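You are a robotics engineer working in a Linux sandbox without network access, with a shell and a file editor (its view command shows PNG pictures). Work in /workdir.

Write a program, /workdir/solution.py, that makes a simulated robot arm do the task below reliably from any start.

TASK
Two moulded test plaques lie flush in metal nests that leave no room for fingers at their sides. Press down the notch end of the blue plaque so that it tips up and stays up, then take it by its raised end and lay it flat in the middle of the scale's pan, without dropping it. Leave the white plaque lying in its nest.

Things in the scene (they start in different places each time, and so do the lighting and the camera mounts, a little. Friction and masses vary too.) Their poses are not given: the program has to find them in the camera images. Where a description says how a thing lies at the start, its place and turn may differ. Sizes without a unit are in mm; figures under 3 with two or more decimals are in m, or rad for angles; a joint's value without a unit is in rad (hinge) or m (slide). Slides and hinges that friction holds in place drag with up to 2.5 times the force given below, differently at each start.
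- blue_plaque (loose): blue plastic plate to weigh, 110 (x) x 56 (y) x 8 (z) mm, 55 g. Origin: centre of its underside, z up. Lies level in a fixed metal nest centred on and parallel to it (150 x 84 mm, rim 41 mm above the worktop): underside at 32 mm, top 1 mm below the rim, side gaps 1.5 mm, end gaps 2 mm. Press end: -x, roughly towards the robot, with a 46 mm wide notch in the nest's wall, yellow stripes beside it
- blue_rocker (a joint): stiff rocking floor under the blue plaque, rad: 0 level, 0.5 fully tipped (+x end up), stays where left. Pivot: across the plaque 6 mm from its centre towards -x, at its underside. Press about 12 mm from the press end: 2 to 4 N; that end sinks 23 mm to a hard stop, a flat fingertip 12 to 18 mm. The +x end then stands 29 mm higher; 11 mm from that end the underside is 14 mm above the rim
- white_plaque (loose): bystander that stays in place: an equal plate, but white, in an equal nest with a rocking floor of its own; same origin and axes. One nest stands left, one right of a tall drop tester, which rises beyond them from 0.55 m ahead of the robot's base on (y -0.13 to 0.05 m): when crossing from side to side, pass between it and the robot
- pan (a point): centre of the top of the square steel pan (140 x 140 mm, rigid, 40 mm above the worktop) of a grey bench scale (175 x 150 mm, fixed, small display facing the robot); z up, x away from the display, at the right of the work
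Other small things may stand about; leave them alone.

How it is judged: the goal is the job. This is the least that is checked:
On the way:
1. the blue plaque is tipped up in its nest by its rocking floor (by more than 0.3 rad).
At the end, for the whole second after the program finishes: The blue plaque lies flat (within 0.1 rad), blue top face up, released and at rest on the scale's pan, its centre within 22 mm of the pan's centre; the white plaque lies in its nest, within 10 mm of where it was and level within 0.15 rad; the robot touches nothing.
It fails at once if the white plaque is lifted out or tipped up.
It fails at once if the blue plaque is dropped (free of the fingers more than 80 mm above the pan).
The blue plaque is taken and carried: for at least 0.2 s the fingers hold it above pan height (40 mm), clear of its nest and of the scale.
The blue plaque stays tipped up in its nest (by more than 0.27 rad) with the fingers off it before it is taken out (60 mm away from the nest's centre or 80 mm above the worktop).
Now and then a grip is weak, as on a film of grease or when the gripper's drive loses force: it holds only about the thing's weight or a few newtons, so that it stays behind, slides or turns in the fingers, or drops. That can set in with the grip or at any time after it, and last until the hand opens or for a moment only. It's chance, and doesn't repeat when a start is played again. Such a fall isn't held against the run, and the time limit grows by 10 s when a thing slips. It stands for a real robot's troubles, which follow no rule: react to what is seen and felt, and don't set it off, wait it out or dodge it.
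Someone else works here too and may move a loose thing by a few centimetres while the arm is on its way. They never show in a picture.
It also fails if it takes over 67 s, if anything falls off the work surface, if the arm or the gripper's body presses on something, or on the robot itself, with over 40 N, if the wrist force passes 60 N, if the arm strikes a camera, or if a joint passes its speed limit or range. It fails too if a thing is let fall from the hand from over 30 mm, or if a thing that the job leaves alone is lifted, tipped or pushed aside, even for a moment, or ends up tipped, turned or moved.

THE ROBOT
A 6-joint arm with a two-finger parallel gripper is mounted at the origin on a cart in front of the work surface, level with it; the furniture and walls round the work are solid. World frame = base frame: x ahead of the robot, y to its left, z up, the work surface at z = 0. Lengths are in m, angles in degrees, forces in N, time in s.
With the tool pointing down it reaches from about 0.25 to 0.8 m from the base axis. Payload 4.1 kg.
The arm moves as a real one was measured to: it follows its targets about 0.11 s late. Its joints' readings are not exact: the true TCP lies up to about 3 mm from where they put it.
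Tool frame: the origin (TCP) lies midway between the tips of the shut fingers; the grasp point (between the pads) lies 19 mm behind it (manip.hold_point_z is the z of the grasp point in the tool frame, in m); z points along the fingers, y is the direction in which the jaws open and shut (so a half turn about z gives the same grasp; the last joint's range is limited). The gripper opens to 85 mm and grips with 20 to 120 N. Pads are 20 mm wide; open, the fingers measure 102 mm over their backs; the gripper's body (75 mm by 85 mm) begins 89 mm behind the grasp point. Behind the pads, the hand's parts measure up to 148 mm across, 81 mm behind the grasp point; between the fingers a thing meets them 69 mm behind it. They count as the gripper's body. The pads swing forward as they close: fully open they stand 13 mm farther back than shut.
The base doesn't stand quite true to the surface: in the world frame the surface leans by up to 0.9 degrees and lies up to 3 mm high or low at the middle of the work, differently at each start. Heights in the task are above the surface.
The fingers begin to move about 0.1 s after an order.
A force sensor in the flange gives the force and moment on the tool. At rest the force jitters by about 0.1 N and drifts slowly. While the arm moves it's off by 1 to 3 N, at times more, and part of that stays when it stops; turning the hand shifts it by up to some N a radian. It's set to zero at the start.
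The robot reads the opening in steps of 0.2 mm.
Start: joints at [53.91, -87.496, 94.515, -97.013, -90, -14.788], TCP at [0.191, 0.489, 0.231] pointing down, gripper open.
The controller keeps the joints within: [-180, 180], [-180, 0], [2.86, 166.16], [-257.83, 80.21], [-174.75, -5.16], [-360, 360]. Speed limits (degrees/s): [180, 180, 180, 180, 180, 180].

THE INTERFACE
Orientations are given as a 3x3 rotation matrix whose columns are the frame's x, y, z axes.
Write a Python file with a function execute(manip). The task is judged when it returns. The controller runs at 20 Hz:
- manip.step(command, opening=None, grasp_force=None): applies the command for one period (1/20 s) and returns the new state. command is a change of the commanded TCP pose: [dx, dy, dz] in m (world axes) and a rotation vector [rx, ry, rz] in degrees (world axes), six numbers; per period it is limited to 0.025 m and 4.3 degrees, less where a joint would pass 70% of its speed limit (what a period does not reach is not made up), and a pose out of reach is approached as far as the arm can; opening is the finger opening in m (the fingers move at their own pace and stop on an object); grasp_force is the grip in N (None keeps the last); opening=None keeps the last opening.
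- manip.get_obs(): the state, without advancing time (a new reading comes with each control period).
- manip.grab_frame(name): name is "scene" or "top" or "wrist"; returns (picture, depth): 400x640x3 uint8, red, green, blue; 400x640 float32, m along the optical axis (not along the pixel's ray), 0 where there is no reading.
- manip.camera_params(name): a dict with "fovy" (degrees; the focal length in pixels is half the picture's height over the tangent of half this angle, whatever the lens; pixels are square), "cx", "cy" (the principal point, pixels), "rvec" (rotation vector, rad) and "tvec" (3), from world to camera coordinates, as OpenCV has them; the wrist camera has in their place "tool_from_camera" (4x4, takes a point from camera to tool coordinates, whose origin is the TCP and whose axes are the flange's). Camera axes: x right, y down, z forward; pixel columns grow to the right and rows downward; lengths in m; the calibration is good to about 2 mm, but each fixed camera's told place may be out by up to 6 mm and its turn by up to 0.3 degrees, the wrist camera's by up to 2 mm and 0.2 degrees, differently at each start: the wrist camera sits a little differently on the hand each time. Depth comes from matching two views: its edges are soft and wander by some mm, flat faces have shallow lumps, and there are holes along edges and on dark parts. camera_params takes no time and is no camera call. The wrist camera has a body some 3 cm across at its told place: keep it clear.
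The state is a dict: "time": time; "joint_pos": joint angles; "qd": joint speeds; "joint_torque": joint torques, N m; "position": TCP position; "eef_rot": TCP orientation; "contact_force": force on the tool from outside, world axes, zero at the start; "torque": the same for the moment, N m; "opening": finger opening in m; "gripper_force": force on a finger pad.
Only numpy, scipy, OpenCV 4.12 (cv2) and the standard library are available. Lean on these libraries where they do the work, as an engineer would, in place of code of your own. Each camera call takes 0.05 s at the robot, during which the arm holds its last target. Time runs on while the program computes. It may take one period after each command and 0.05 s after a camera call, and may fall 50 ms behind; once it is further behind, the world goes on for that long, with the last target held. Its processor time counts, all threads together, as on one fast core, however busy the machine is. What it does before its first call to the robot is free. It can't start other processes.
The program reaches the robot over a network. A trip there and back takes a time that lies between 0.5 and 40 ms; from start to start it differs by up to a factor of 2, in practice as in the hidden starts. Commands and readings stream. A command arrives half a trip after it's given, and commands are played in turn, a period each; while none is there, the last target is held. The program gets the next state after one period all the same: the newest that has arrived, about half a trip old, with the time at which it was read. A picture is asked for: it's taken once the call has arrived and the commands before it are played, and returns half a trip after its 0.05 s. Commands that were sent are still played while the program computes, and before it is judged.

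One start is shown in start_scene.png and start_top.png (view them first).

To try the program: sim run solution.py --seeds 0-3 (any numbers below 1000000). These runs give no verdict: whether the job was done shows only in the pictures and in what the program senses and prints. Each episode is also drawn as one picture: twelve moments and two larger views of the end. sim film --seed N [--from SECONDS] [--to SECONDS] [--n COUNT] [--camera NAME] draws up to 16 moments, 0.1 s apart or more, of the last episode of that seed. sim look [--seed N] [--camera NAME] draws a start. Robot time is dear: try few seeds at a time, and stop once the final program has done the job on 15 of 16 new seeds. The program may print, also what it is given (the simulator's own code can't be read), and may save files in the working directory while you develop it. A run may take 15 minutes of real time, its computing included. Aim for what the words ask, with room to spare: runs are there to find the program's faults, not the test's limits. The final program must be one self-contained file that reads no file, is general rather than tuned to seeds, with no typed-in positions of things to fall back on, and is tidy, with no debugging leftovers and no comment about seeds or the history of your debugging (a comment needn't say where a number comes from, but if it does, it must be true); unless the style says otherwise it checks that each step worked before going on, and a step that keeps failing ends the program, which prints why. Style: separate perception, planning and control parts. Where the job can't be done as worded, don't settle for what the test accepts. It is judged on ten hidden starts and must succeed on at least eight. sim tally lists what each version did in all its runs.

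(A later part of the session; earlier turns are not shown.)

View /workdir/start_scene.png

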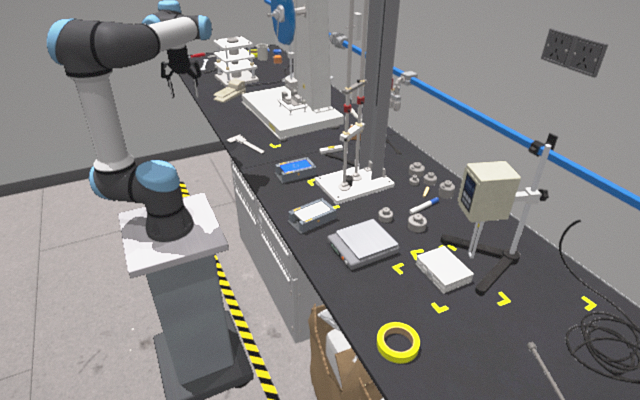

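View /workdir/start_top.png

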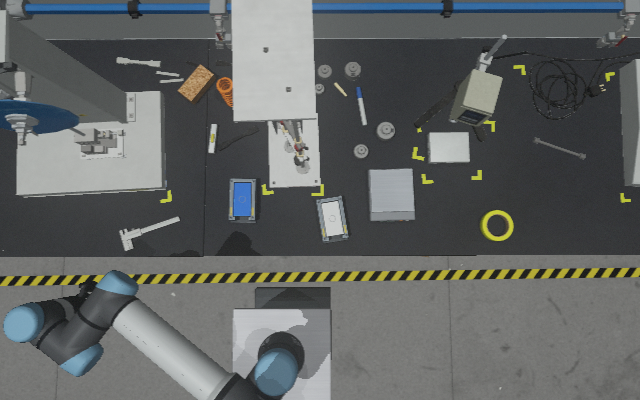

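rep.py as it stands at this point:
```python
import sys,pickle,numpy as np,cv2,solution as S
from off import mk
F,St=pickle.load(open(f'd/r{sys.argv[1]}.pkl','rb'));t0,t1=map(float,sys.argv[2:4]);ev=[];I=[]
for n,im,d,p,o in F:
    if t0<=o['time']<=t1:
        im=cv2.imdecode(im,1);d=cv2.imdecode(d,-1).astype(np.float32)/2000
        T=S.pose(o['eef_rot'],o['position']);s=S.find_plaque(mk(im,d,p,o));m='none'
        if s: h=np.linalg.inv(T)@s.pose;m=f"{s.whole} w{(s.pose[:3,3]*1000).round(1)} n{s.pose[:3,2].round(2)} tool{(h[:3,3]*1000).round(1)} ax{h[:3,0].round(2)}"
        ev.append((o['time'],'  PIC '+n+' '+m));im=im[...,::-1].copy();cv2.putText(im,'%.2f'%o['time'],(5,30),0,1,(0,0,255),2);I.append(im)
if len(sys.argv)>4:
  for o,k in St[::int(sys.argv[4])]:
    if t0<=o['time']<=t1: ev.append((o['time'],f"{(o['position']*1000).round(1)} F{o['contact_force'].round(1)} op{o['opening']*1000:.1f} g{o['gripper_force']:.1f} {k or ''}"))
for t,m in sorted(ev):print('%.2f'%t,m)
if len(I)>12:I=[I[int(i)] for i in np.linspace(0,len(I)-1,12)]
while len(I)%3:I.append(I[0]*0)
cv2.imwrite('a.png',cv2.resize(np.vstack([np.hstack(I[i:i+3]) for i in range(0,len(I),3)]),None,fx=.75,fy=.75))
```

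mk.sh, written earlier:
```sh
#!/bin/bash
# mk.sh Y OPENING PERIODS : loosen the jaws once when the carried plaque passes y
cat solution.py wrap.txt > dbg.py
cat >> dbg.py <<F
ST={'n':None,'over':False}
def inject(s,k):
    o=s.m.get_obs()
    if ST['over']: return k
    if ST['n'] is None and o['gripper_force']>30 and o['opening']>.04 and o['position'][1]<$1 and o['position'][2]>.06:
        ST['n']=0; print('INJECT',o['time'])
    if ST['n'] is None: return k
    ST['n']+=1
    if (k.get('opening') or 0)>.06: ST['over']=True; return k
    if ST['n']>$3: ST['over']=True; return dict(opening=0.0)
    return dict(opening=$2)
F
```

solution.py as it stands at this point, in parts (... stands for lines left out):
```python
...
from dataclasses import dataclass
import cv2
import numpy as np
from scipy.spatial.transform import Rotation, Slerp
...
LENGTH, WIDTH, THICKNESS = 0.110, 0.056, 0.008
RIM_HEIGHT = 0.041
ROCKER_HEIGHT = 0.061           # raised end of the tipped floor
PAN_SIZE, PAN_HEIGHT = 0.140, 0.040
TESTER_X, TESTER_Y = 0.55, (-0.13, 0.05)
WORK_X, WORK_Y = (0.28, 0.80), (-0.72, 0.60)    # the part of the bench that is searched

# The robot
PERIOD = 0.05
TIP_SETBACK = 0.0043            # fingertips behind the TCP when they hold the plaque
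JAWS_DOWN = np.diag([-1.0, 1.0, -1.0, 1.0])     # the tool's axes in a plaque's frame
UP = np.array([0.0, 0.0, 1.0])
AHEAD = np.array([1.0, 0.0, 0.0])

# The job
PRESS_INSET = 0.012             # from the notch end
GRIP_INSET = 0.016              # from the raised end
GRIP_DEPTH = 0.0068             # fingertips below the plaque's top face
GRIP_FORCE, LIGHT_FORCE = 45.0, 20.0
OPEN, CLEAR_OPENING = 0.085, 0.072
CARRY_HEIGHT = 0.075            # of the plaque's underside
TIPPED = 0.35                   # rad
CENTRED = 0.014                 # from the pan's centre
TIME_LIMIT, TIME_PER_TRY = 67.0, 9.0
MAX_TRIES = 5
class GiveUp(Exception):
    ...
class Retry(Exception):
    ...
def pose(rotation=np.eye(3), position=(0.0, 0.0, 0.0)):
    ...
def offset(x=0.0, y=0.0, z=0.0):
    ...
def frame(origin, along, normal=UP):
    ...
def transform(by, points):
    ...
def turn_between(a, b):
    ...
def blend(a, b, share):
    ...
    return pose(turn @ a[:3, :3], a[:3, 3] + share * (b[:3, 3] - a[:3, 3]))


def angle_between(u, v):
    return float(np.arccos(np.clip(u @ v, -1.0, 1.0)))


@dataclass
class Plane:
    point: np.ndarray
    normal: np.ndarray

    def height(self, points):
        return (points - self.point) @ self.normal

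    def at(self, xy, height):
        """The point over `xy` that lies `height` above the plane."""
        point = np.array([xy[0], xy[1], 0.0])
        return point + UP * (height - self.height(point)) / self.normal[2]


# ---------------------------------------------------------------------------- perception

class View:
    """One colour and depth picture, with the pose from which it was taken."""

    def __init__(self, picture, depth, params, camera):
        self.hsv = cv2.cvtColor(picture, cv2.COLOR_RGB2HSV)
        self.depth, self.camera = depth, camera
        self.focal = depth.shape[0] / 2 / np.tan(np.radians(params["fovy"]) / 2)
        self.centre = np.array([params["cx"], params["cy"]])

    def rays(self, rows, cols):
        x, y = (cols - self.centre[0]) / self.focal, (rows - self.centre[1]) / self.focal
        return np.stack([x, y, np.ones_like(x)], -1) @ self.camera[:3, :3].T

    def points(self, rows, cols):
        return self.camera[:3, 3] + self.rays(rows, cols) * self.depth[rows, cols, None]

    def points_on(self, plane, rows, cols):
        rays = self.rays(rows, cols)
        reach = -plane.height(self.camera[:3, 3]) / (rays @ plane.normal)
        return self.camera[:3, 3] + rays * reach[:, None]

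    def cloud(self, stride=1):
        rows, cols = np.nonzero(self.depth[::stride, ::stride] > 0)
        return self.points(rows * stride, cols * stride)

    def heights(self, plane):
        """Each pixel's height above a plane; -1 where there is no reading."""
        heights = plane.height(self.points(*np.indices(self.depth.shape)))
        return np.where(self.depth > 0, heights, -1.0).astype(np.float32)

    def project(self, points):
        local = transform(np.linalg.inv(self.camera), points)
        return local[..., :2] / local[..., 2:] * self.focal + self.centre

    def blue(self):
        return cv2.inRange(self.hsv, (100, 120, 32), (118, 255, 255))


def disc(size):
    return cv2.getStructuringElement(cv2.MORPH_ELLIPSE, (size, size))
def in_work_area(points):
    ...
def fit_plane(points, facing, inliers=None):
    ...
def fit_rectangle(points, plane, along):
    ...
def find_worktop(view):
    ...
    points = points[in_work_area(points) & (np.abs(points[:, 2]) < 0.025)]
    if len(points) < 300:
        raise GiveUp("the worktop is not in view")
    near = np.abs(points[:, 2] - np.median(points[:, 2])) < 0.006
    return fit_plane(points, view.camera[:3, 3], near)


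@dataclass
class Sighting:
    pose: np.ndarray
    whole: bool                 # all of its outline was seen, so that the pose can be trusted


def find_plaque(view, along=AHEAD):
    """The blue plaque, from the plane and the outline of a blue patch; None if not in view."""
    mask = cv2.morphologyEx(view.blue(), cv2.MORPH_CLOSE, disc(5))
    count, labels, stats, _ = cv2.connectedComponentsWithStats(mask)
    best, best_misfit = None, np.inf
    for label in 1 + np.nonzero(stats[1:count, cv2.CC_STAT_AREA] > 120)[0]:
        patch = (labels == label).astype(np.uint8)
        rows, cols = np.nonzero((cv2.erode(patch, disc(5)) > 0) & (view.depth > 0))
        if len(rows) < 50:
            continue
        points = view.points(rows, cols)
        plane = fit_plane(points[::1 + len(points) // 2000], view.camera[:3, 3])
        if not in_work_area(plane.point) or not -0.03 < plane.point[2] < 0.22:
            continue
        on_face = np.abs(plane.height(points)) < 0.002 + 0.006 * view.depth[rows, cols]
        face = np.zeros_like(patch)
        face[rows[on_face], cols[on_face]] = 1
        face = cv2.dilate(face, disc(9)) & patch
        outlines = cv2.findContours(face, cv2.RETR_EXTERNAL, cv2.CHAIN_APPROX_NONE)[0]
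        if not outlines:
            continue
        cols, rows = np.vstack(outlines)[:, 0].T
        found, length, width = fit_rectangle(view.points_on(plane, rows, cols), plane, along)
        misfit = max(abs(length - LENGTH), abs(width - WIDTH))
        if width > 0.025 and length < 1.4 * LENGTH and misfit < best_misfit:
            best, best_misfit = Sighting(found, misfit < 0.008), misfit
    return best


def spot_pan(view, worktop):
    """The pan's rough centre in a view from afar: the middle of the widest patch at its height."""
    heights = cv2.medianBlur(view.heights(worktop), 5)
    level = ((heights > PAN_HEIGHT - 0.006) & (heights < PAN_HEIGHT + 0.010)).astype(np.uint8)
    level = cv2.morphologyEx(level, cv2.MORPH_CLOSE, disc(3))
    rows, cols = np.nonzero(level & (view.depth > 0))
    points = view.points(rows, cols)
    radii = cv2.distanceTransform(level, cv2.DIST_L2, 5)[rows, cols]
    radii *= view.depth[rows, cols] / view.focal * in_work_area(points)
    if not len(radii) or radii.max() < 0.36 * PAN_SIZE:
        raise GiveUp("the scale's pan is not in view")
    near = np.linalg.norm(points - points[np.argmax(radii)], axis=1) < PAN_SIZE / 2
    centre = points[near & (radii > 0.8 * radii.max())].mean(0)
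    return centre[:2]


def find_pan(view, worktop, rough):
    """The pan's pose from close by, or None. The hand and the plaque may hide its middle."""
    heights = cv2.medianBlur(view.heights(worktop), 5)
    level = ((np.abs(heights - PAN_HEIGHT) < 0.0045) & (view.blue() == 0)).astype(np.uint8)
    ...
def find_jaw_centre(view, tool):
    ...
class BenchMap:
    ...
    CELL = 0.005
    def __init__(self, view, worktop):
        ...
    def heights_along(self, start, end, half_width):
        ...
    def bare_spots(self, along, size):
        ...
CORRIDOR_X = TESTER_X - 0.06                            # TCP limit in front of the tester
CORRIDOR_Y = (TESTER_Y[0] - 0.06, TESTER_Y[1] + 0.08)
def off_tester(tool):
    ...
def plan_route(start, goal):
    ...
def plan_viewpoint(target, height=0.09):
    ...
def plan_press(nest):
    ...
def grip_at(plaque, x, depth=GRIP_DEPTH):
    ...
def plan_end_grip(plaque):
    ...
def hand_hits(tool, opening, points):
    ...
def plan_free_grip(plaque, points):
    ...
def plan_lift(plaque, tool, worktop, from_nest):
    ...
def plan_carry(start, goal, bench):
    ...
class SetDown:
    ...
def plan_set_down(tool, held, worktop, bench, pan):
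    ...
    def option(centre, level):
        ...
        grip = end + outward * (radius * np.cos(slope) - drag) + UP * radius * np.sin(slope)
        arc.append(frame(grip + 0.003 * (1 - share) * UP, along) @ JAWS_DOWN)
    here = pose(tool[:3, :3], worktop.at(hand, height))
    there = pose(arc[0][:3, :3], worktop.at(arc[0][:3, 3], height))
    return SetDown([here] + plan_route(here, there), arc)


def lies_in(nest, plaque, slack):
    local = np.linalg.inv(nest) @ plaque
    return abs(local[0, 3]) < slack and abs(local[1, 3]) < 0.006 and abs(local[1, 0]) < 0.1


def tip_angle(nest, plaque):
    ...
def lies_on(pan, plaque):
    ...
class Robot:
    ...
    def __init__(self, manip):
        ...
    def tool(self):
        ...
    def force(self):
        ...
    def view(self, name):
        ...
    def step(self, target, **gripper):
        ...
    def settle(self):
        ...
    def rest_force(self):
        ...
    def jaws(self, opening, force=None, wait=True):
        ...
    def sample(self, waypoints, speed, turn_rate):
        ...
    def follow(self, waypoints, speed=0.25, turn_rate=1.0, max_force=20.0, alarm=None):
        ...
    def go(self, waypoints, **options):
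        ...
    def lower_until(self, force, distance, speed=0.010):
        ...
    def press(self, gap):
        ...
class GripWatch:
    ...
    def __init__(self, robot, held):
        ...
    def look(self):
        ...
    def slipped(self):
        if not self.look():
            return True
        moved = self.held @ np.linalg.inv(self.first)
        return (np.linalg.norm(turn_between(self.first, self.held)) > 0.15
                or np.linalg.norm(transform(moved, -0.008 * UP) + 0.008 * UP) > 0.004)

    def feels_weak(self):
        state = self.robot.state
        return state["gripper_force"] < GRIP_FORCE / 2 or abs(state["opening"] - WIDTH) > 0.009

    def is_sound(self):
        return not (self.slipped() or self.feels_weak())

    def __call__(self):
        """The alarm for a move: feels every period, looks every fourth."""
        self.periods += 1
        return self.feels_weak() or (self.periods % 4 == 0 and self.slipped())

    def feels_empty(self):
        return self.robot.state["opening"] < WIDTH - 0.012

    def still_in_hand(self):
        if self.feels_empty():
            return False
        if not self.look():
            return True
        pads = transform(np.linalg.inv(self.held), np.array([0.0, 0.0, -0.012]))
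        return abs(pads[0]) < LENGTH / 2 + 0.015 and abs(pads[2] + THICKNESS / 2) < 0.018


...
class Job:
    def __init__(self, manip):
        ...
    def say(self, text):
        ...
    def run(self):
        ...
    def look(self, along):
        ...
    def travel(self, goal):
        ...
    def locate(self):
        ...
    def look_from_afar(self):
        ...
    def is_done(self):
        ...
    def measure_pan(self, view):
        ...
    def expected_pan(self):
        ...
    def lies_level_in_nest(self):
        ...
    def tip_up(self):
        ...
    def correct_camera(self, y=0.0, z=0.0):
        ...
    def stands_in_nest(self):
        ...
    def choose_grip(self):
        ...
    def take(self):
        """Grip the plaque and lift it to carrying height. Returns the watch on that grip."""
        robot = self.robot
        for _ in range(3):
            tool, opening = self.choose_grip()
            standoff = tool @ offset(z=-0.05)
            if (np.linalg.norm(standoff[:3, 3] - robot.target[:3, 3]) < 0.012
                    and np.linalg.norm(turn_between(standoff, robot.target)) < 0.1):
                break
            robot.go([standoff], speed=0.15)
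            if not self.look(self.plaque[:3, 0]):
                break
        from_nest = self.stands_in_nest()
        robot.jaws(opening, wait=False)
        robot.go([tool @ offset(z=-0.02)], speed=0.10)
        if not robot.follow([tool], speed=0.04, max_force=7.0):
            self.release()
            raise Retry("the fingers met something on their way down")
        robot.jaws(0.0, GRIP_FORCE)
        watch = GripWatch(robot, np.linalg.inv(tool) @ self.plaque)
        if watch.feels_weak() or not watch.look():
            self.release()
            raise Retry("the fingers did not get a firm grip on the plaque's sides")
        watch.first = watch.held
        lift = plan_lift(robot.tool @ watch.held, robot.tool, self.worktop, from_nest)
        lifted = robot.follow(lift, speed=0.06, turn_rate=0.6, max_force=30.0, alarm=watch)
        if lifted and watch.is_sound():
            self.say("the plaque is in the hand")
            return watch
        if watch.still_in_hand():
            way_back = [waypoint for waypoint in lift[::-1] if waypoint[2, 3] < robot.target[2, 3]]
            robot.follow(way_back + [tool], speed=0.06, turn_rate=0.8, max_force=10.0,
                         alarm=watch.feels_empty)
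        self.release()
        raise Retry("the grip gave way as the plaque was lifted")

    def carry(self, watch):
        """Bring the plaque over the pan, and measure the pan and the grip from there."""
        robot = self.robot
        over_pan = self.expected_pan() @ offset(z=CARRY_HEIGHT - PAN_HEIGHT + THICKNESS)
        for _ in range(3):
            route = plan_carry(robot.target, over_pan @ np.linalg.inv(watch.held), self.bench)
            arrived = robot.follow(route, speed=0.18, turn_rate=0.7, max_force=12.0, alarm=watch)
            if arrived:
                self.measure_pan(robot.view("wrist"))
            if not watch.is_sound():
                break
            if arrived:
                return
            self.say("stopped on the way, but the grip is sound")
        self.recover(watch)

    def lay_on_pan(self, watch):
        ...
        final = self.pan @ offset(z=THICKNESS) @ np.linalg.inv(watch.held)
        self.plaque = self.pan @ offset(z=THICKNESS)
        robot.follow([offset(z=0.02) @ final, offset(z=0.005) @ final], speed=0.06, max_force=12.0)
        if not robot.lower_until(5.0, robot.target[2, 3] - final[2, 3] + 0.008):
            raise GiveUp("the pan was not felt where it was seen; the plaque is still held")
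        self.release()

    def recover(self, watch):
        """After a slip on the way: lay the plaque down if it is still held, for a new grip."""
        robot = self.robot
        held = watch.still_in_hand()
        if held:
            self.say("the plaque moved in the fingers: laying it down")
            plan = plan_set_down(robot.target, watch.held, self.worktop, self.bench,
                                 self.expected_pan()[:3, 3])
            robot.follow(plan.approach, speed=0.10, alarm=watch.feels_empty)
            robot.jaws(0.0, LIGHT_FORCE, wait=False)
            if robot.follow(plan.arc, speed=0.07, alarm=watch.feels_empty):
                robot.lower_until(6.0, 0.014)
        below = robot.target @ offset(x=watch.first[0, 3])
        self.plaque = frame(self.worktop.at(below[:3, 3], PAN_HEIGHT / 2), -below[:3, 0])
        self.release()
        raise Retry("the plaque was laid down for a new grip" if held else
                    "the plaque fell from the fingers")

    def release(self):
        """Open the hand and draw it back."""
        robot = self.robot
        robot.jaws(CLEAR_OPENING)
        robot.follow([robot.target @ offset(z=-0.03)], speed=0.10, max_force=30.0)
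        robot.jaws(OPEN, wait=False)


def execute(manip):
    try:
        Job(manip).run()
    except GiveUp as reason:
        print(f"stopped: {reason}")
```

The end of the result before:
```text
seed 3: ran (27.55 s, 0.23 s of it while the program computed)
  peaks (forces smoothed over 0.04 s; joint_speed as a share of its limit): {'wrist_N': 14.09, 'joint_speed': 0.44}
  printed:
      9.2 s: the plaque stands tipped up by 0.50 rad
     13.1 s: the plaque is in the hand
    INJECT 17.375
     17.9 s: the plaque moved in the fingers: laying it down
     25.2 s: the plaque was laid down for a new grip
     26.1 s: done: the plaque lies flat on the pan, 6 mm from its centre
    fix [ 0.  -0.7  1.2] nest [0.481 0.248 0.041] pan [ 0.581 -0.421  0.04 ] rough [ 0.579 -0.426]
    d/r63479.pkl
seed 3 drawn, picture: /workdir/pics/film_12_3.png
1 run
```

```bash
cd /workdir; python3 rep.py 63479 17 27 5; sim film --seed 3 --from 17.3 --to 25 --n 12 --camera scene
```

```text
17.02 [ 531.  -265.3   74.3] F[-3.6 -0.6 -1. ] op52.3 g47.7 
17.12   PIC wrist True w[ 498.7 -279.2   84.8] n[-0.03 -0.    1.  ] tool[ 40.2  -0.  -11.3] ax[-1. -0. -0.]
17.32 [ 552.2 -304.1   74.4] F[-3.5 -1.2 -1.5] op52.3 g47.7 
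17.38   PIC wrist True w[ 516.1 -310.4   84.8] n[-0.02 -0.    1.  ] tool[ 39.9   0.5 -11.3] ax[-1.  0. -0.]
17.62 [ 571.6 -340.2   74.2] F[-3.4 -2.6 -1.4] op55.6 g5.0 {'opening': 0.0556}
17.88   PIC wrist True w[ 533.  -342.2   85.4] n[-0.03 -0.    1.  ] tool[ 40.1   0.4 -12.1] ax[-1. -0. -0.]
17.93   PIC wrist True w[ 533.2 -342.3   85.5] n[-0.03 -0.01  1.  ] tool[ 39.8   0.4 -12.1] ax[-1. -0. -0.]
17.98 [ 573.3 -343.1   74.2] F[-3.6 -0.6 -1.3] op55.6 g5.0 {'opening': 0.0556}
18.23 [ 573.2 -343.    82.5] F[-3.1 -1.2 -1.7] op55.6 g5.0 {'opening': 0.0556}
18.48 [ 573.3 -343.1  106.7] F[-3.6 -0.6 -1.4] op55.6 g5.0 {'opening': 0.0556}
18.73 [ 573.3 -343.1  131.6] F[-3.2 -0.9 -1.9] op55.6 g5.0 {'opening': 0.0556}
18.98 [ 573.2 -343.3  156.3] F[-3.6  0.2 -0.4] op55.6 g5.0 {'opening': 0.0556}
19.23 [ 561.3 -359.3  160.9] F[-3.8 -1.3 -1.2] op55.6 g5.0 {'opening': 0.0556}
19.48 [ 546.4 -379.2  160.5] F[-3.2 -1.3 -2.1] op55.6 g5.0 {'opening': 0.0556}
19.73 [ 531.5 -399.2  160.1] F[-3.3 -0.7 -0.9] op55.6 g5.0 {'opening': 0.0556}
19.98 [ 517.  -418.6  159.8] F[-4.  -1.  -0.6] op55.6 g5.0 {'opening': 0.0556}
20.23 [ 512.1 -425.   159.6] F[-3.8 -1.  -1.1] op55.6 g5.0 {'opening': 0.0556}
20.48 [ 512.2 -425.1  158.2] F[-3.6 -1.  -0.9] op55.6 g5.0 {'opening': 0.0556}
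20.73 [ 512.1 -425.1  144. ] F[-4.6 -1.3 -0.7] op55.6 g5.0 {'opening': 0.0556}
20.98 [ 519.5 -425.2  133.5] F[-4.  -1.  -1.5] op55.6 g5.0 {'opening': 0.0556}
21.23 [ 536.5 -425.4  131.2] F[-3.8 -0.7 -1.1] op55.6 g5.0 {'opening': 0.0556}
21.48 [ 553.1 -425.6  126.4] F[-3.5 -0.5 -1.3] op55.6 g5.0 {'opening': 0.0556}
21.73 [ 568.7 -425.8  118.9] F[-3.3 -0.6 -0.3] op55.6 g5.0 {'opening': 0.0556}
21.98 [ 582.9 -426.   109. ] F[-3.8 -0.9 -1.4] op55.6 g5.0 {'opening': 0.0556}
22.23 [ 595.3 -426.2   96.9] F[-3.9 -1.1 -0.7] op55.6 g5.0 {'opening': 0.0556}
22.48 [ 605.4 -426.3   82.8] F[-4.6 -1.2 -0.1] op55.6 g5.0 {'opening': 0.0556}
22.73 [ 612.8 -426.4   67.2] F[-3.3 -0.8 -0.4] op55.6 g5.0 {'opening': 0.0556}
22.98 [ 617.4 -426.4   50.6] F[-3.1 -1.1 -1.1] op55.6 g5.0 {'opening': 0.0556}
23.23 [ 618.8 -426.4   42.1] F[-3.3 -0.3 -1. ] op55.6 g5.0 {'opening': 0.0556}
23.48 [ 618.9 -426.5   42. ] F[-3.4 -0.5 -0.9] op55.6 g5.0 {'opening': 0.0556}
23.73 [ 618.9 -426.5   40.1] F[-3.4 -0.4 -0.5] op55.6 g5.0 {'opening': 0.0556}
23.98 [ 618.9 -426.5   37.6] F[-3.8 -1.   0.5] op55.6 g5.0 {'opening': 0.0556}
24.23 [ 619.  -426.7   37.5] F[-3.8 -0.7 -0. ] op61.6 g0.0 
24.48 [ 619.  -426.6   37.4] F[-3.7 -0.8  0. ] op71.9 g0.0 
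24.73 [ 618.9 -426.5   45.7] F[-3.6 -1.5 -1.3] op71.9 g0.0 
24.98 [ 619.1 -426.7   65.4] F[-3.7 -0.  -0.7] op71.9 g0.0 
25.23 [ 619.  -426.7   67.4] F[-3.6 -0.2 -0.8] op71.9 g0.0 {'opening': 0.085, 'grasp_force': None}
25.48 [ 618.6 -426.4   79.9] F[-3.2 -1.7 -2. ] op85.1 g0.0 
25.73 [ 589.6 -426.5  122.9] F[-5.2 -0.5  0.2] op85.1 g0.0 
25.98 [ 579.6 -426.2  130.5] F[-3.2 -1.2 -1.1] op85.1 g0.0 
26.08   PIC wrist True w[ 578.9 -426.7   49.1] n[-0.02  0.    1.  ] tool[ 0.7 -0.6 81.3] ax[-1.   -0.   -0.02]
picture: /workdir/pics/part_2_3.png
```

```bash
cd /workdir; ./mk.sh -0.24 0.05588 1000; sim run dbg.py --seeds 3; python3 rep.py 63479 16.8 27 5; sim film --seed 3 --from 16.8 --to 26 --n 16 --camera wrist
```

```text
seed 3: ran (27.55 s, 0.23 s of it while the program computed)
  peaks (forces smoothed over 0.04 s; joint_speed as a share of its limit): {'wrist_N': 11.41, 'joint_speed': 0.44}
  printed:
      9.2 s: the plaque stands tipped up by 0.50 rad
     13.1 s: the plaque is in the hand
    INJECT 16.8333
     17.4 s: the plaque moved in the fingers: laying it down
     25.2 s: the plaque was laid down for a new grip
     26.1 s: done: the plaque lies flat on the pan, 6 mm from its centre
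    fix [0.  0.1 1.2] nest [0.481 0.249 0.041] pan [ 0.581 -0.421  0.04 ] rough [ 0.579 -0.426]
    d/r63479.pkl
seed 3 drawn, picture: /workdir/pics/film_13_3.png
1 run
16.83   PIC wrist True w[ 482.3 -247.6   84.7] n[-0.03 -0.    1.  ] tool[ 39.3  -0.1 -11.4] ax[-1.  0. -0.]
17.03 [ 534.8 -272.7   74.3] F[-2.9 -2.  -0.4] op55.8 g1.5 {'opening': 0.05588}
17.28 [ 538.8 -280.5   74.1] F[-3.5 -0.5 -1. ] op55.8 g1.6 {'opening': 0.05588}
17.33   PIC wrist True w[ 501.6 -279.1   69.3] n[-0.4   0.02  0.92] tool[37.4  0.2  3.9] ax[-0.93 -0.   -0.38]
17.38   PIC wrist True w[ 501.6 -279.1   69.3] n[-0.4   0.02  0.92] tool[37.4  0.3  4. ] ax[-0.93 -0.   -0.38]
17.63 [ 538.7 -280.4   78.7] F[-3.4 -1.2 -1.9] op55.8 g1.5 {'opening': 0.05588}
17.88 [ 538.9 -280.5  101.4] F[-4.  -0.9 -1.9] op55.8 g1.4 {'opening': 0.05588}
18.13 [ 538.9 -280.5  126.1] F[-3.4 -1.8 -1.1] op55.8 g1.4 {'opening': 0.05588}
18.38 [ 538.9 -280.5  150.7] F[-3.5 -1.2 -1.1] op55.8 g1.4 {'opening': 0.05588}
18.63 [ 536.2 -295.5  160.1] F[-3.5 -0.6 -1.2] op55.8 g1.4 {'opening': 0.05588}
18.88 [ 531.6 -319.7  159.9] F[-3.4 -0.5 -1.6] op55.8 g1.4 {'opening': 0.05588}
19.13 [ 527.1 -343.9  159.7] F[-3.7 -0.4 -1.7] op55.8 g1.4 {'opening': 0.05588}
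19.38 [ 522.5 -368.2  159.6] F[-3.3 -1.6 -1.3] op55.8 g1.4 {'opening': 0.05588}
19.63 [ 518.  -392.5  159.4] F[-3.1 -0.7 -1. ] op55.8 g1.4 {'opening': 0.05588}
19.88 [ 513.6 -416.1  159.2] F[-3.6 -0.7 -1.2] op55.8 g1.4 {'opening': 0.05588}
20.13 [ 512.1 -423.9  159. ] F[-3.8 -0.7 -1.4] op55.8 g1.4 {'opening': 0.05588}
20.38 [ 512.2 -424.   157.7] F[-3.9 -0.9 -1.1] op55.8 g1.4 {'opening': 0.05588}
20.63 [ 512.1 -424.   143.5] F[-3.5 -0.8 -1.4] op55.8 g1.4 {'opening': 0.05588}
20.88 [ 519.3 -424.2  133. ] F[-3.5 -0.7 -1.2] op55.8 g1.4 {'opening': 0.05588}
21.13 [ 536.5 -424.8  131.1] F[-3.5 -0.3  2.7] op55.8 g1.6 {'opening': 0.05588}
21.38 [ 553.1 -425.3  126.4] F[-3.3 -1.   2.1] op55.8 g1.7 {'opening': 0.05588}
21.63 [ 568.5 -425.7  118.7] F[-3.8 -0.9  0.1] op55.8 g1.5 {'opening': 0.05588}
21.88 [ 582.6 -426.1  108.8] F[-3.3 -0.7 -0.5] op55.8 g1.4 {'opening': 0.05588}
22.13 [ 594.9 -426.5   96.7] F[-3.6 -1.5 -0.4] op55.8 g1.4 {'opening': 0.05588}
22.38 [ 604.9 -426.7   82.7] F[-4.4 -0.6 -0.6] op55.8 g1.4 {'opening': 0.05588}
22.63 [ 612.4 -427.    67.1] F[-3.3 -0.9  0.1] op55.8 g1.4 {'opening': 0.05588}
22.88 [ 616.9 -427.1   50.6] F[-3.7 -1.  -0.5] op55.8 g1.4 {'opening': 0.05588}
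23.13 [ 618.3 -427.1   42.2] F[-3.7 -0.8 -0.8] op55.8 g1.4 {'opening': 0.05588}
23.38 [ 618.4 -427.1   42. ] F[-3.4 -0.7 -0.4] op55.8 g1.4 {'opening': 0.05588}
23.63 [ 618.4 -427.2   40.1] F[-3.2 -0.9 -0.4] op55.8 g1.4 {'opening': 0.05588}
23.88 [ 618.6 -427.2   37.9] F[-3.9  0.1  3.2] op55.8 g1.7 {'opening': 0.05588}
24.13 [ 618.6 -427.3   36.1] F[-7.4  2.5 11.6] op55.8 g6.4 {'opening': 0.05588}
24.38 [ 618.6 -427.3   36.1] F[-3.7 -0.4 -0. ] op71.9 g0.0 
24.63 [ 618.6 -427.2   36.7] F[-3.7 -0.9 -0.8] op71.9 g0.0 
24.88 [ 618.6 -427.3   53.5] F[-3.9 -0.9 -0.3] op71.9 g0.0 
25.13 [ 618.7 -427.3   66. ] F[-3.6 -0.5 -0.6] op71.9 g0.0 
25.38 [ 618.5 -427.1   67.9] F[-3.4 -0.7 -1.9] op84.5 g0.0 
25.63 [ 605.8 -426.9  108.4] F[-2.5 -1.2  0.3] op85.1 g0.0 
25.88 [ 580.3 -426.4  130.2] F[-3.7 -1.1  0.3] op85.1 g0.0 
26.09   PIC wrist True w[ 581.2 -426.7   49.2] n[-0.02  0.    1.  ] tool[-1.7 -0.6 81.1] ax[-1.   -0.   -0.02]
picture: /workdir/pics/part_3_3.png
```

View /workdir/pics/part_3_3.png

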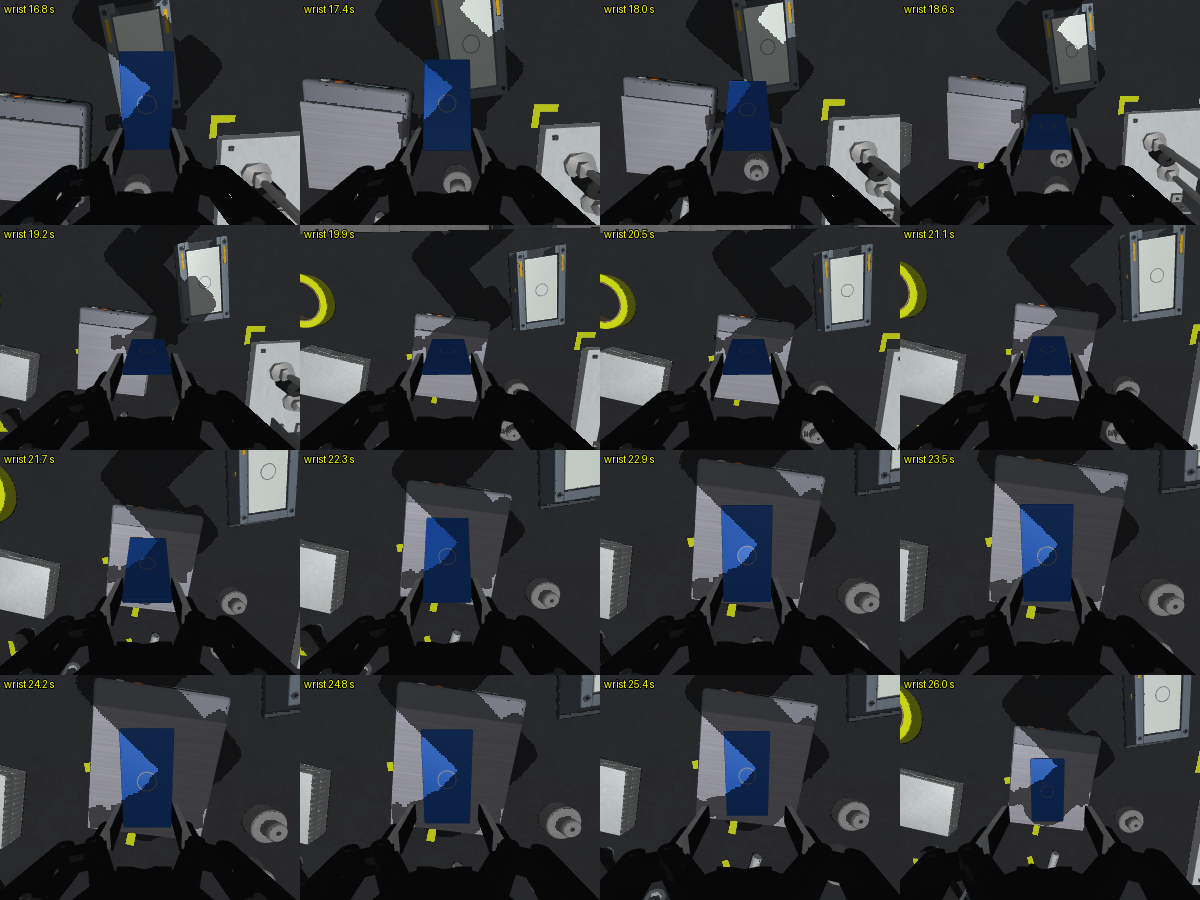

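```bash
cd /workdir; python3 - <<'E'
s=open('solution.py').read()
def rep(a,b):
    global s
    assert s.count(a)==1,a
    s=s.replace(a,b)
a=s.index('@dataclass\nclass SetDown');b=s.index('def lies_in(')
s=s[:a]+'''@dataclass
class SetDown:
    """The tool's way to a place, and the arc on which it lays the plaque down there."""
    approach: list
    arc: list
    on_pan: bool


def plan_set_down(tool, held, hanging, worktop, bench, pan):
    """Lay a badly held plaque on the pan or on bare worktop, whichever is handier: rest its
    free end there, then swing the hand down about that end. `held` is the plaque's last known
    pose in the tool frame. One that hangs is first raised, if anything lies in its way."""
    hand, along = tool[:3, 3], frame(np.zeros(3), -tool[:3, 0])[:3, 0]
    off_centre = transform(np.linalg.inv(held), PINCH)[0]
    outward = along if off_centre >= 0 else -along          # from the free end to the fingers
    radius = LENGTH / 2 + abs(off_centre)
    middle = hand - along * off_centre

    def is_blocked(centre, level):
        rise = np.clip((worktop.height(hand) - level) / radius, 0.0, 1.0)
        free_end = hand - outward * radius * np.sqrt(1 - rise ** 2)
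        way = bench.heights_along(free_end, centre - outward * LENGTH / 2, 0.010)
        return hanging and np.mean(np.abs(way - level) < 0.012) < 0.95

    def cost(place):
        centre, level = place
        return (np.linalg.norm((centre - middle)[:2]) + (0.3 if is_blocked(centre, level) else 0.0)
                - (0.12 if level == PAN_HEIGHT else 0.0))

    spots = bench.bare_spots(along, (LENGTH + 0.05, WIDTH + 0.08))
    spots = spots[spots[:, 0] < CORRIDOR_X - 0.02]
    spots = spots[np.argsort(np.linalg.norm((spots - middle)[:, :2], axis=1))[:200:20]]
    centre, level = min([(pan, PAN_HEIGHT)] + [(spot, 0.0) for spot in spots], key=cost)

    height = worktop.height(hand)
    if is_blocked(centre, level):
        height = max(height, ROCKER_HEIGHT + 0.005 + radius)
    steepest = np.arcsin(np.clip((height - level) / radius, 0.1, 1.0))
    end = worktop.at(centre - outward * LENGTH / 2, level)
    arc = []
    for share in np.linspace(1, 0, 10):
        slope, drag = steepest * share, 0.012 * share       # dragging the end helps it to turn
        grip = end + outward * (radius * np.cos(slope) - drag) + UP * radius * np.sin(slope)
        arc.append(frame(grip + 0.003 * (1 - share) * UP, along) @ JAWS_DOWN)
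    here = pose(tool[:3, :3], worktop.at(hand, height))
    there = pose(arc[0][:3, :3], worktop.at(arc[0][:3, 3], height))
    return SetDown([here] + plan_route(here, there), arc, level == PAN_HEIGHT)


'''+s[b:]
rep("JAWS_DOWN = np","PINCH = np.array([0.0, 0.0, -0.008])            # where the pads hold the plaque, tool frame\nJAWS_DOWN = np")
rep("transform(moved, -0.008 * UP) + 0.008 * UP)","transform(moved, PINCH) - PINCH)")
rep('''        pads = transform(np.linalg.inv(self.held), np.array([0.0, 0.0, -0.012]))
        return abs(pads[0]) < LENGTH / 2 + 0.015 and abs(pads[2] + THICKNESS / 2) < 0.018
''','''        x, _, z = transform(np.linalg.inv(self.held), PINCH)
        return abs(x) < LENGTH / 2 + 0.015 and abs(z + THICKNESS / 2) < 0.018
''')
rep('''    def __call__(self):
        """The alarm for a move: feels every period, looks every fourth."""
        self.periods += 1
        return self.feels_weak() or (self.periods % 4 == 0 and self.slipped())
''','''    def slip_alarm(self):
        """To be called each period of a move; it takes a picture in every fourth."""
        self.periods += 1
        return self.feels_empty() or (self.periods % 4 == 0 and self.slipped())

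    def alarm(self):
        return self.feels_weak() or self.slip_alarm()
''')
s=s.replace("alarm=watch)","alarm=watch.alarm)")
rep('''            arrived = robot.follow(route, speed=0.18, turn_rate=0.7, max_force=12.0, alarm=watch.alarm)''','''            arrived = robot.follow(route, speed=0.18, turn_rate=0.7, max_force=12.0,
                                   alarm=watch.alarm)''')
a=s.index('    def recover(');b=s.index('    def release(')
s=s[:a]+'''    def recover(self, watch):
        """After trouble on the way: lay the plaque down if it is still held, for a new grip."""
        held = watch.still_in_hand()
        if held:
            self.say("the grip has given way: laying the plaque down")
            held = self.set_down(watch)
        below = self.robot.target @ offset(x=watch.first[0, 3])
        self.plaque = frame(self.worktop.at(below[:3, 3], PAN_HEIGHT / 2), -below[:3, 0])
        self.release()
        raise Retry("the plaque has been laid down" if held else "the plaque fell from the fingers")

    def set_down(self, watch):
        """Returns whether the plaque stayed in the fingers until it was down."""
        robot, pan = self.robot, self.expected_pan()[:3, 3]
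        for hanging in (watch.slipped(), True):
            plan = plan_set_down(robot.target, watch.held, hanging, self.worktop, self.bench, pan)
            if robot.follow(plan.approach, speed=0.12,
                            alarm=watch.feels_empty if hanging else watch.slip_alarm):
                break
            if not watch.still_in_hand():
                return False
        else:
            raise GiveUp("the way to lay the plaque down is blocked; it is still held")
        if plan.on_pan:
            self.measure_pan(robot.view("wrist"))
            plan.arc = [offset(*(self.pan[:3, 3] - pan)) @ tool for tool in plan.arc]
        robot.jaws(0.0, LIGHT_FORCE, wait=False)
        robot.follow(plan.arc, speed=0.08, alarm=watch.feels_empty)
        if watch.feels_empty():
            return False
        robot.lower_until(6.0, 0.014)
        return True

'''+s[b:]
open('solution.py','w').write(s)
E
cat solution.py wrap.txt > dbg.py; sim run dbg.py --seeds 10-17
```

```text
seed 10: ran (28.28 s, 0.28 s of it while the program computed)
  peaks (forces smoothed over 0.04 s; joint_speed as a share of its limit): {'wrist_N': 17.0, 'joint_speed': 0.51}
  printed:
     10.0 s: the plaque stands tipped up by 0.50 rad
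     14.1 s: the grip gave way as the plaque was lifted
     20.3 s: the plaque is in the hand
     26.8 s: done: the plaque lies flat on the pan, 0 mm from its centre
    fix [ 0.   1.1 -0.6] nest [ 0.426 -0.238  0.044] pan [ 0.45  -0.557  0.042] rough [ 0.446 -0.553]
    d/r2302.pkl
seed 11: ran (21.42 s, 0.21 s of it while the program computed)
  peaks (forces smoothed over 0.04 s; joint_speed as a share of its limit): {'wrist_N': 15.38, 'joint_speed': 0.47}
  printed:
     10.3 s: the plaque stands tipped up by 0.50 rad
     14.1 s: the plaque is in the hand
     20.0 s: done: the plaque lies flat on the pan, 1 mm from its centre
    fix [ 0.  -1.4  0. ] nest [ 0.416 -0.326  0.04 ] pan [ 0.454 -0.554  0.042] rough [ 0.439 -0.552]
    d/r46123.pkl
seed 12: ran (24.06 s, 0.28 s of it while the program computed)
  peaks (forces smoothed over 0.04 s; joint_speed as a share of its limit): {'wrist_N': 12.07, 'joint_speed': 0.47}
  printed:
      9.4 s: the plaque stands tipped up by 0.50 rad
     13.2 s: the plaque is in the hand
     22.6 s: done: the plaque lies flat on the pan, 1 mm from its centre
    fix [0.  0.3 1.2] nest [0.541 0.234 0.041] pan [ 0.62  -0.363  0.047] rough [ 0.618 -0.356]
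    d/r18408.pkl
seed 13: ran (24.89 s, 0.29 s of it while the program computed)
  peaks (forces smoothed over 0.04 s; joint_speed as a share of its limit): {'wrist_N': 13.1, 'joint_speed': 0.45}
  printed:
      9.4 s: the plaque stands tipped up by 0.50 rad
     13.4 s: the plaque is in the hand
     23.4 s: done: the plaque lies flat on the pan, 0 mm from its centre
    fix [ 0.  -1.6  1.1] nest [0.435 0.29  0.044] pan [ 0.519 -0.467  0.041] rough [ 0.52  -0.464]
    d/r58279.pkl
seed 14: ran (25.01 s, 0.33 s of it while the program computed)
  peaks (forces smoothed over 0.04 s; joint_speed as a share of its limit): {'wrist_N': 15.77, 'joint_speed': 0.46}
  printed:
     10.0 s: the plaque stands tipped up by 0.50 rad
     13.9 s: the plaque is in the hand
     23.4 s: done: the plaque lies flat on the pan, 1 mm from its centre
    fix [ 0.  -0.5  1.2] nest [0.577 0.267 0.04 ] pan [ 0.465 -0.391  0.043] rough [ 0.46  -0.386]
    d/r43054.pkl
seed 15: ran (27.72 s, 0.25 s of it while the program computed)
  peaks (forces smoothed over 0.04 s; joint_speed as a share of its limit): {'wrist_N': 13.76, 'joint_speed': 0.55}
  printed:
     10.7 s: the plaque stands tipped up by 0.50 rad
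     14.5 s: the grip gave way as the plaque was lifted
     20.7 s: the plaque is in the hand
     26.2 s: done: the plaque lies flat on the pan, 1 mm from its centre
    fix [0.  1.  1.8] nest [ 0.492 -0.365  0.037] pan [ 0.451 -0.543  0.035] rough [ 0.451 -0.536]
    d/r53193.pkl
seed 16: ran (23.54 s, 0.31 s of it while the program computed)
  peaks (forces smoothed over 0.04 s; joint_speed as a share of its limit): {'wrist_N': 13.91, 'joint_speed': 0.5}
  printed:
      9.3 s: the plaque stands tipped up by 0.50 rad
     13.2 s: the plaque is in the hand
     22.0 s: done: the plaque lies flat on the pan, 1 mm from its centre
    fix [0.  0.1 1.2] nest [0.442 0.206 0.043] pan [ 0.573 -0.369  0.046] rough [ 0.566 -0.373]
    d/r66927.pkl
seed 17: ran (22.17 s, 0.23 s of it while the program computed)
  peaks (forces smoothed over 0.04 s; joint_speed as a share of its limit): {'wrist_N': 11.65, 'joint_speed': 0.47}
  printed:
     10.8 s: the plaque stands tipped up by 0.50 rad
     14.6 s: the plaque is in the hand
     20.7 s: done: the plaque lies flat on the pan, 1 mm from its centre
    fix [0.  0.4 2.4] nest [ 0.544 -0.318  0.041] pan [ 0.45  -0.51   0.039] rough [ 0.441 -0.503]
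    d/r11420.pkl
seed 10 drawn, picture: /workdir/pics/film_21_10.png
seed 11 drawn, picture: /workdir/pics/film_21_11.png
seed 12 drawn, picture: /workdir/pics/film_21_12.png
seed 13 drawn, picture: /workdir/pics/film_21_13.png
seed 14 drawn, picture: /workdir/pics/film_21_14.png
seed 15 drawn, picture: /workdir/pics/film_21_15.png
seed 16 drawn, picture: /workdir/pics/film_21_16.png
seed 17 drawn, picture: /workdir/pics/film_21_17.png
8 run
```

```bash
cd /workdir; python3 rep.py 2302 11.7 14.2 2; python3 rep.py 53193 12.3 14.6 2;  python3 rep.py 11420 6 9.6 2
```

View /workdir/pics/film_21_12.png

```text
11.76 [ 453.  -252.5   52.8] F[ 2.9 -4.4  0.9] op72.1 g0.0 
11.86 [ 453.1 -252.6   52.8] F[ 3.  -4.3  1. ] op58.5 g0.0 
11.96 [ 453.2 -252.7   53.1] F[ 1.6 -3.3  4.4] op52.3 g47.8 
12.06   PIC wrist True w[ 417.9 -234.7   43.5] n[-0.4   0.22  0.89] tool[ 39.4  -0.9 -10.4] ax[-1.    0.    0.02]
12.11 [ 453.2 -252.7   53.1] F[ 2.  -3.6  3.5] op52.3 g47.7 
12.21 [ 453.2 -252.6   53.2] F[ 2.5 -4.6  0. ] op55.6 g3.8 
12.31 [ 453.6 -252.9   54.6] F[ 2.5 -4.8  0.2] op55.8 g1.7 
12.41 [ 453.7 -252.9   55. ] F[ 3.  -4.8  0.5] op55.8 g1.7 
12.47   PIC wrist True w[ 418.1 -234.8   43.7] n[-0.4   0.22  0.89] tool[40.5 -1.  -9.1] ax[-1.    0.    0.02]
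12.57 [ 453.7 -252.9   55. ] F[ 2.8 -4.5  0.6] op55.8 g2.0 
12.67 [ 453.5 -252.9   54.4] F[ 3.2 -4.7  0.5] op55.8 g2.1 
12.77 [ 453.2 -252.7   53.4] F[ 3.1 -4.7  0.9] op55.8 g2.1 
12.87 [ 453.1 -252.6   52.9] F[ 3.1 -4.9  1. ] op55.8 g2.2 
12.97 [ 453.  -252.6   52.8] F[ 3.  -4.6  1.4] op55.8 g2.2 
13.07 [ 453.  -252.5   52.8] F[ 2.9 -4.5  1. ] op69.2 g0.0 
13.17 [ 453.1 -252.5   52.8] F[ 3.  -4.6  0.9] op71.9 g0.0 
13.27 [ 453.1 -252.5   52.8] F[ 2.9 -4.7  0.8] op71.9 g0.0 
13.37 [ 452.8 -252.4   53.3] F[ 3.  -4.5  0.1] op71.9 g0.0 
13.47 [ 451.2 -251.5   56.3] F[ 3.6 -5.1  0.4] op71.9 g0.0 
13.57 [ 448.4 -250.    62.4] F[ 2.9 -4.7  0.1] op71.9 g0.0 
13.67 [ 445.  -248.2   69.7] F[ 2.6 -4.2  0.3] op71.9 g0.0 
13.77 [ 442.3 -246.8   75.8] F[ 2.9 -4.4  0.2] op72.1 g0.0 
13.87 [ 440.9 -246.    78.6] F[ 2.8 -4.8  0.8] op72.1 g0.0 
13.97 [ 440.6 -245.9   79.2] F[ 3.1 -4.6  0.5] op72.1 g0.0 
14.07 [ 440.5 -245.8   79.2] F[ 3.1 -4.7  0.3] op72.1 g0.0 {'opening': 0.085, 'grasp_force': None}
14.17 [ 440.5 -245.7   79.5] F[ 2.9 -4.5 -0. ] op77.9 g0.0 
12.33 [ 516.7 -383.2   45.7] F[-4.5 -1.2 -0.7] op72.1 g0.0 
12.43 [ 516.8 -383.2   45.7] F[-4.1 -0.8 -0.6] op72.1 g0.0 
12.53 [ 516.8 -383.2   45.6] F[-4.  -1.  -0.6] op58.5 g0.0 
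12.63 [ 516.9 -383.4   46. ] F[-5.1 -0.6  2.8] op52.3 g48.0 
12.74   PIC wrist True w[ 483.7 -360.2   38.2] n[-0.38  0.27  0.89] tool[ 39.2  -1.4 -12.9] ax[-1.   -0.    0.02]
12.79 [ 516.9 -383.4   45.9] F[-4.6 -0.2  2. ] op52.3 g47.9 
12.89 [ 516.9 -383.3   46. ] F[-4.1 -1.2 -1.2] op55.2 g9.9 
12.99 [ 516.9 -383.4   46.3] F[-4.2 -1.2 -1.2] op54.8 g15.8 
13.04   PIC wrist True w[ 484.  -359.8   38.8] n[-0.39  0.27  0.88] tool[ 39.1  -0.9 -13. ] ax[-1.    0.    0.01]
13.14 [ 516.9 -383.4   46.4] F[-4.3 -1.2 -1. ] op54.8 g16.8 
13.24 [ 516.9 -383.4   46.2] F[-3.9 -1.1 -1.1] op54.8 g16.8 
13.34 [ 516.8 -383.3   45.9] F[-3.5 -2.  -0.7] op54.8 g16.8 
13.44 [ 516.8 -383.3   45.8] F[-3.4 -2.  -0.9] op54.8 g16.8 {'opening': 0.072, 'grasp_force': None}
13.54 [ 516.8 -383.3   45.7] F[-4.2 -0.9 -0.8] op60.6 g0.0 
13.64 [ 516.8 -383.2   45.6] F[-4.3 -1.1 -0.9] op71.9 g0.0 
13.74 [ 516.8 -383.2   45.7] F[-4.1 -1.2 -0.7] op71.9 g0.0 
13.84 [ 516.7 -383.2   45.8] F[-4.3 -1.3 -1.1] op71.9 g0.0 
13.94 [ 515.8 -382.6   47.4] F[-4.1 -0.8 -2.1] op71.9 g0.0 
14.04 [ 513.3 -380.8   52.9] F[-4.  -0.7 -2.1] op71.9 g0.0 
14.14 [ 509.8 -378.4   60.9] F[-3.6 -1.2 -2.3] op71.9 g0.0 
14.24 [ 506.8 -376.3   68. ] F[-4.2 -1.4 -0.6] op72.1 g0.0 
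14.34 [ 505.3 -375.3   71.3] F[-4.  -1.4 -1.6] op72.1 g0.0 
14.44 [ 504.9 -375.    71.9] F[-3.7 -1.  -1.4] op72.1 g0.0 
14.54 [ 504.9 -374.9   72. ] F[-3.5 -1.1 -1.4] op72.1 g0.0 
6.09 [ 503.4 -331.8   49.1] F[-1.5 -5.1  0.9] op0.0 g0.0 
6.19 [ 503.5 -331.8   48.5] F[-1.5 -4.9  0.7] op0.0 g0.0 
6.29 [ 503.5 -331.8   47.3] F[-1.8 -5.4  0.8] op0.0 g0.0 
6.39 [ 503.5 -331.8   46.1] F[-1.5 -5.6  0.5] op0.0 g0.0 
6.49 [ 503.4 -331.8   44.9] F[-1.1 -6.1  0.4] op0.0 g0.0 
6.59 [ 503.4 -331.8   43.7] F[-1.3 -5.7  0.6] op0.0 g0.0 
6.69 [ 503.4 -331.8   42.6] F[-1.8 -5.9  0.1] op0.0 g0.0 
6.79 [ 503.4 -331.8   41.4] F[-1.9 -5.6  0.5] op0.0 g0.0 
6.89 [ 503.5 -331.9   40.2] F[-2.8 -5.7  4.5] op0.0 g2.0 
6.99 [ 503.5 -332.    39.3] F[-2.7 -6.   4.4] op0.0 g2.4 
7.09 [ 503.5 -332.1   38.1] F[-2.9 -6.4  5.1] op-0.0 g2.4 
7.19 [ 503.5 -332.2   36.9] F[-3.5 -6.7  5.3] op-0.0 g2.5 
7.29 [ 503.4 -332.2   35.7] F[-3.5 -6.1  4.8] op-0.0 g2.5 
7.39 [ 503.4 -332.2   34.5] F[-3.3 -6.4  5.2] op-0.0 g2.5 
7.49 [ 503.4 -332.2   33.3] F[-3.7 -6.3  5. ] op-0.0 g2.5 
7.59 [ 503.4 -332.2   32.1] F[-3.8 -6.6  4.9] op-0.0 g2.5 
7.69 [ 503.4 -332.2   30.9] F[-3.7 -6.7  4.8] op-0.0 g2.4 
7.79 [ 503.4 -332.1   30. ] F[-3.5 -6.5  4.9] op-0.0 g2.3 
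7.89 [ 503.5 -332.1   29.2] F[-3.2 -5.9  5.1] op-0.0 g2.3 
7.99 [ 503.5 -332.1   28.6] F[-3.  -6.3  5.2] op-0.0 g2.2 
8.09 [ 503.5 -332.1   27.9] F[-2.2 -5.9  5. ] op-0.0 g2.1 
8.19 [ 503.6 -332.1   27.2] F[-2.5 -6.2  5.5] op-0.0 g2.1 
8.29 [ 503.5 -332.1   26.5] F[-2.5 -6.4  5.3] op-0.0 g2.1 
8.39 [ 503.5 -332.1   25.8] F[-2.8 -6.2  4.5] op-0.0 g2.1 
8.49 [ 503.5 -332.2   25.1] F[-3.9 -5.8  8.3] op-0.0 g3.9 
8.59 [ 503.5 -332.4   24.8] F[-6.1 -5.8 12.7] op-0.0 g6.3 
8.69 [ 503.4 -332.5   25.2] F[-4.2 -5.6  3.9] op-0.0 g2.1 
8.79 [ 503.4 -332.2   26.6] F[-1.6 -5.7 -0.3] op0.0 g0.0 
8.89 [ 503.4 -332.1   31.3] F[-1.5 -5.4 -0.1] op0.0 g0.0 
8.99 [ 503.5 -332.1   38.4] F[-1.6 -5.5  0. ] op0.0 g0.0 
9.09 [ 503.5 -332.    46. ] F[-1.6 -6.4 -0.5] op0.0 g0.0 
9.19 [ 503.5 -332.    53.6] F[-1.5 -5.3 -0.1] op0.0 g0.0 
9.29 [ 503.5 -331.9   59.7] F[-1.3 -5.9  0.2] op0.0 g0.0 
9.39 [ 503.6 -331.9   62.6] F[-1.3 -6.1  0.4] op0.0 g0.0 
9.49 [ 503.5 -331.8   63.1] F[-1.3 -5.7 -0.1] op0.0 g0.0 
9.59 [ 503.4 -331.8   63.2] F[-1.5 -5.7 -0.1] op0.0 g0.0 
Traceback (most recent call last):
  File "/workdir/rep.py", line 16, in <module>
    cv2.imwrite('a.png',cv2.resize(np.vstack([np.hstack(I[i:i+3]) for i in range(0,len(I),3)]),None,fx=.75,fy=.75))
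                                   ~~~~~~~~~^^^^^^^^^^^^^^^^^^^^^^^^^^^^^^^^^^^^^^^^^^^^^^^^^^
ValueError: need at least one array to concatenate
```

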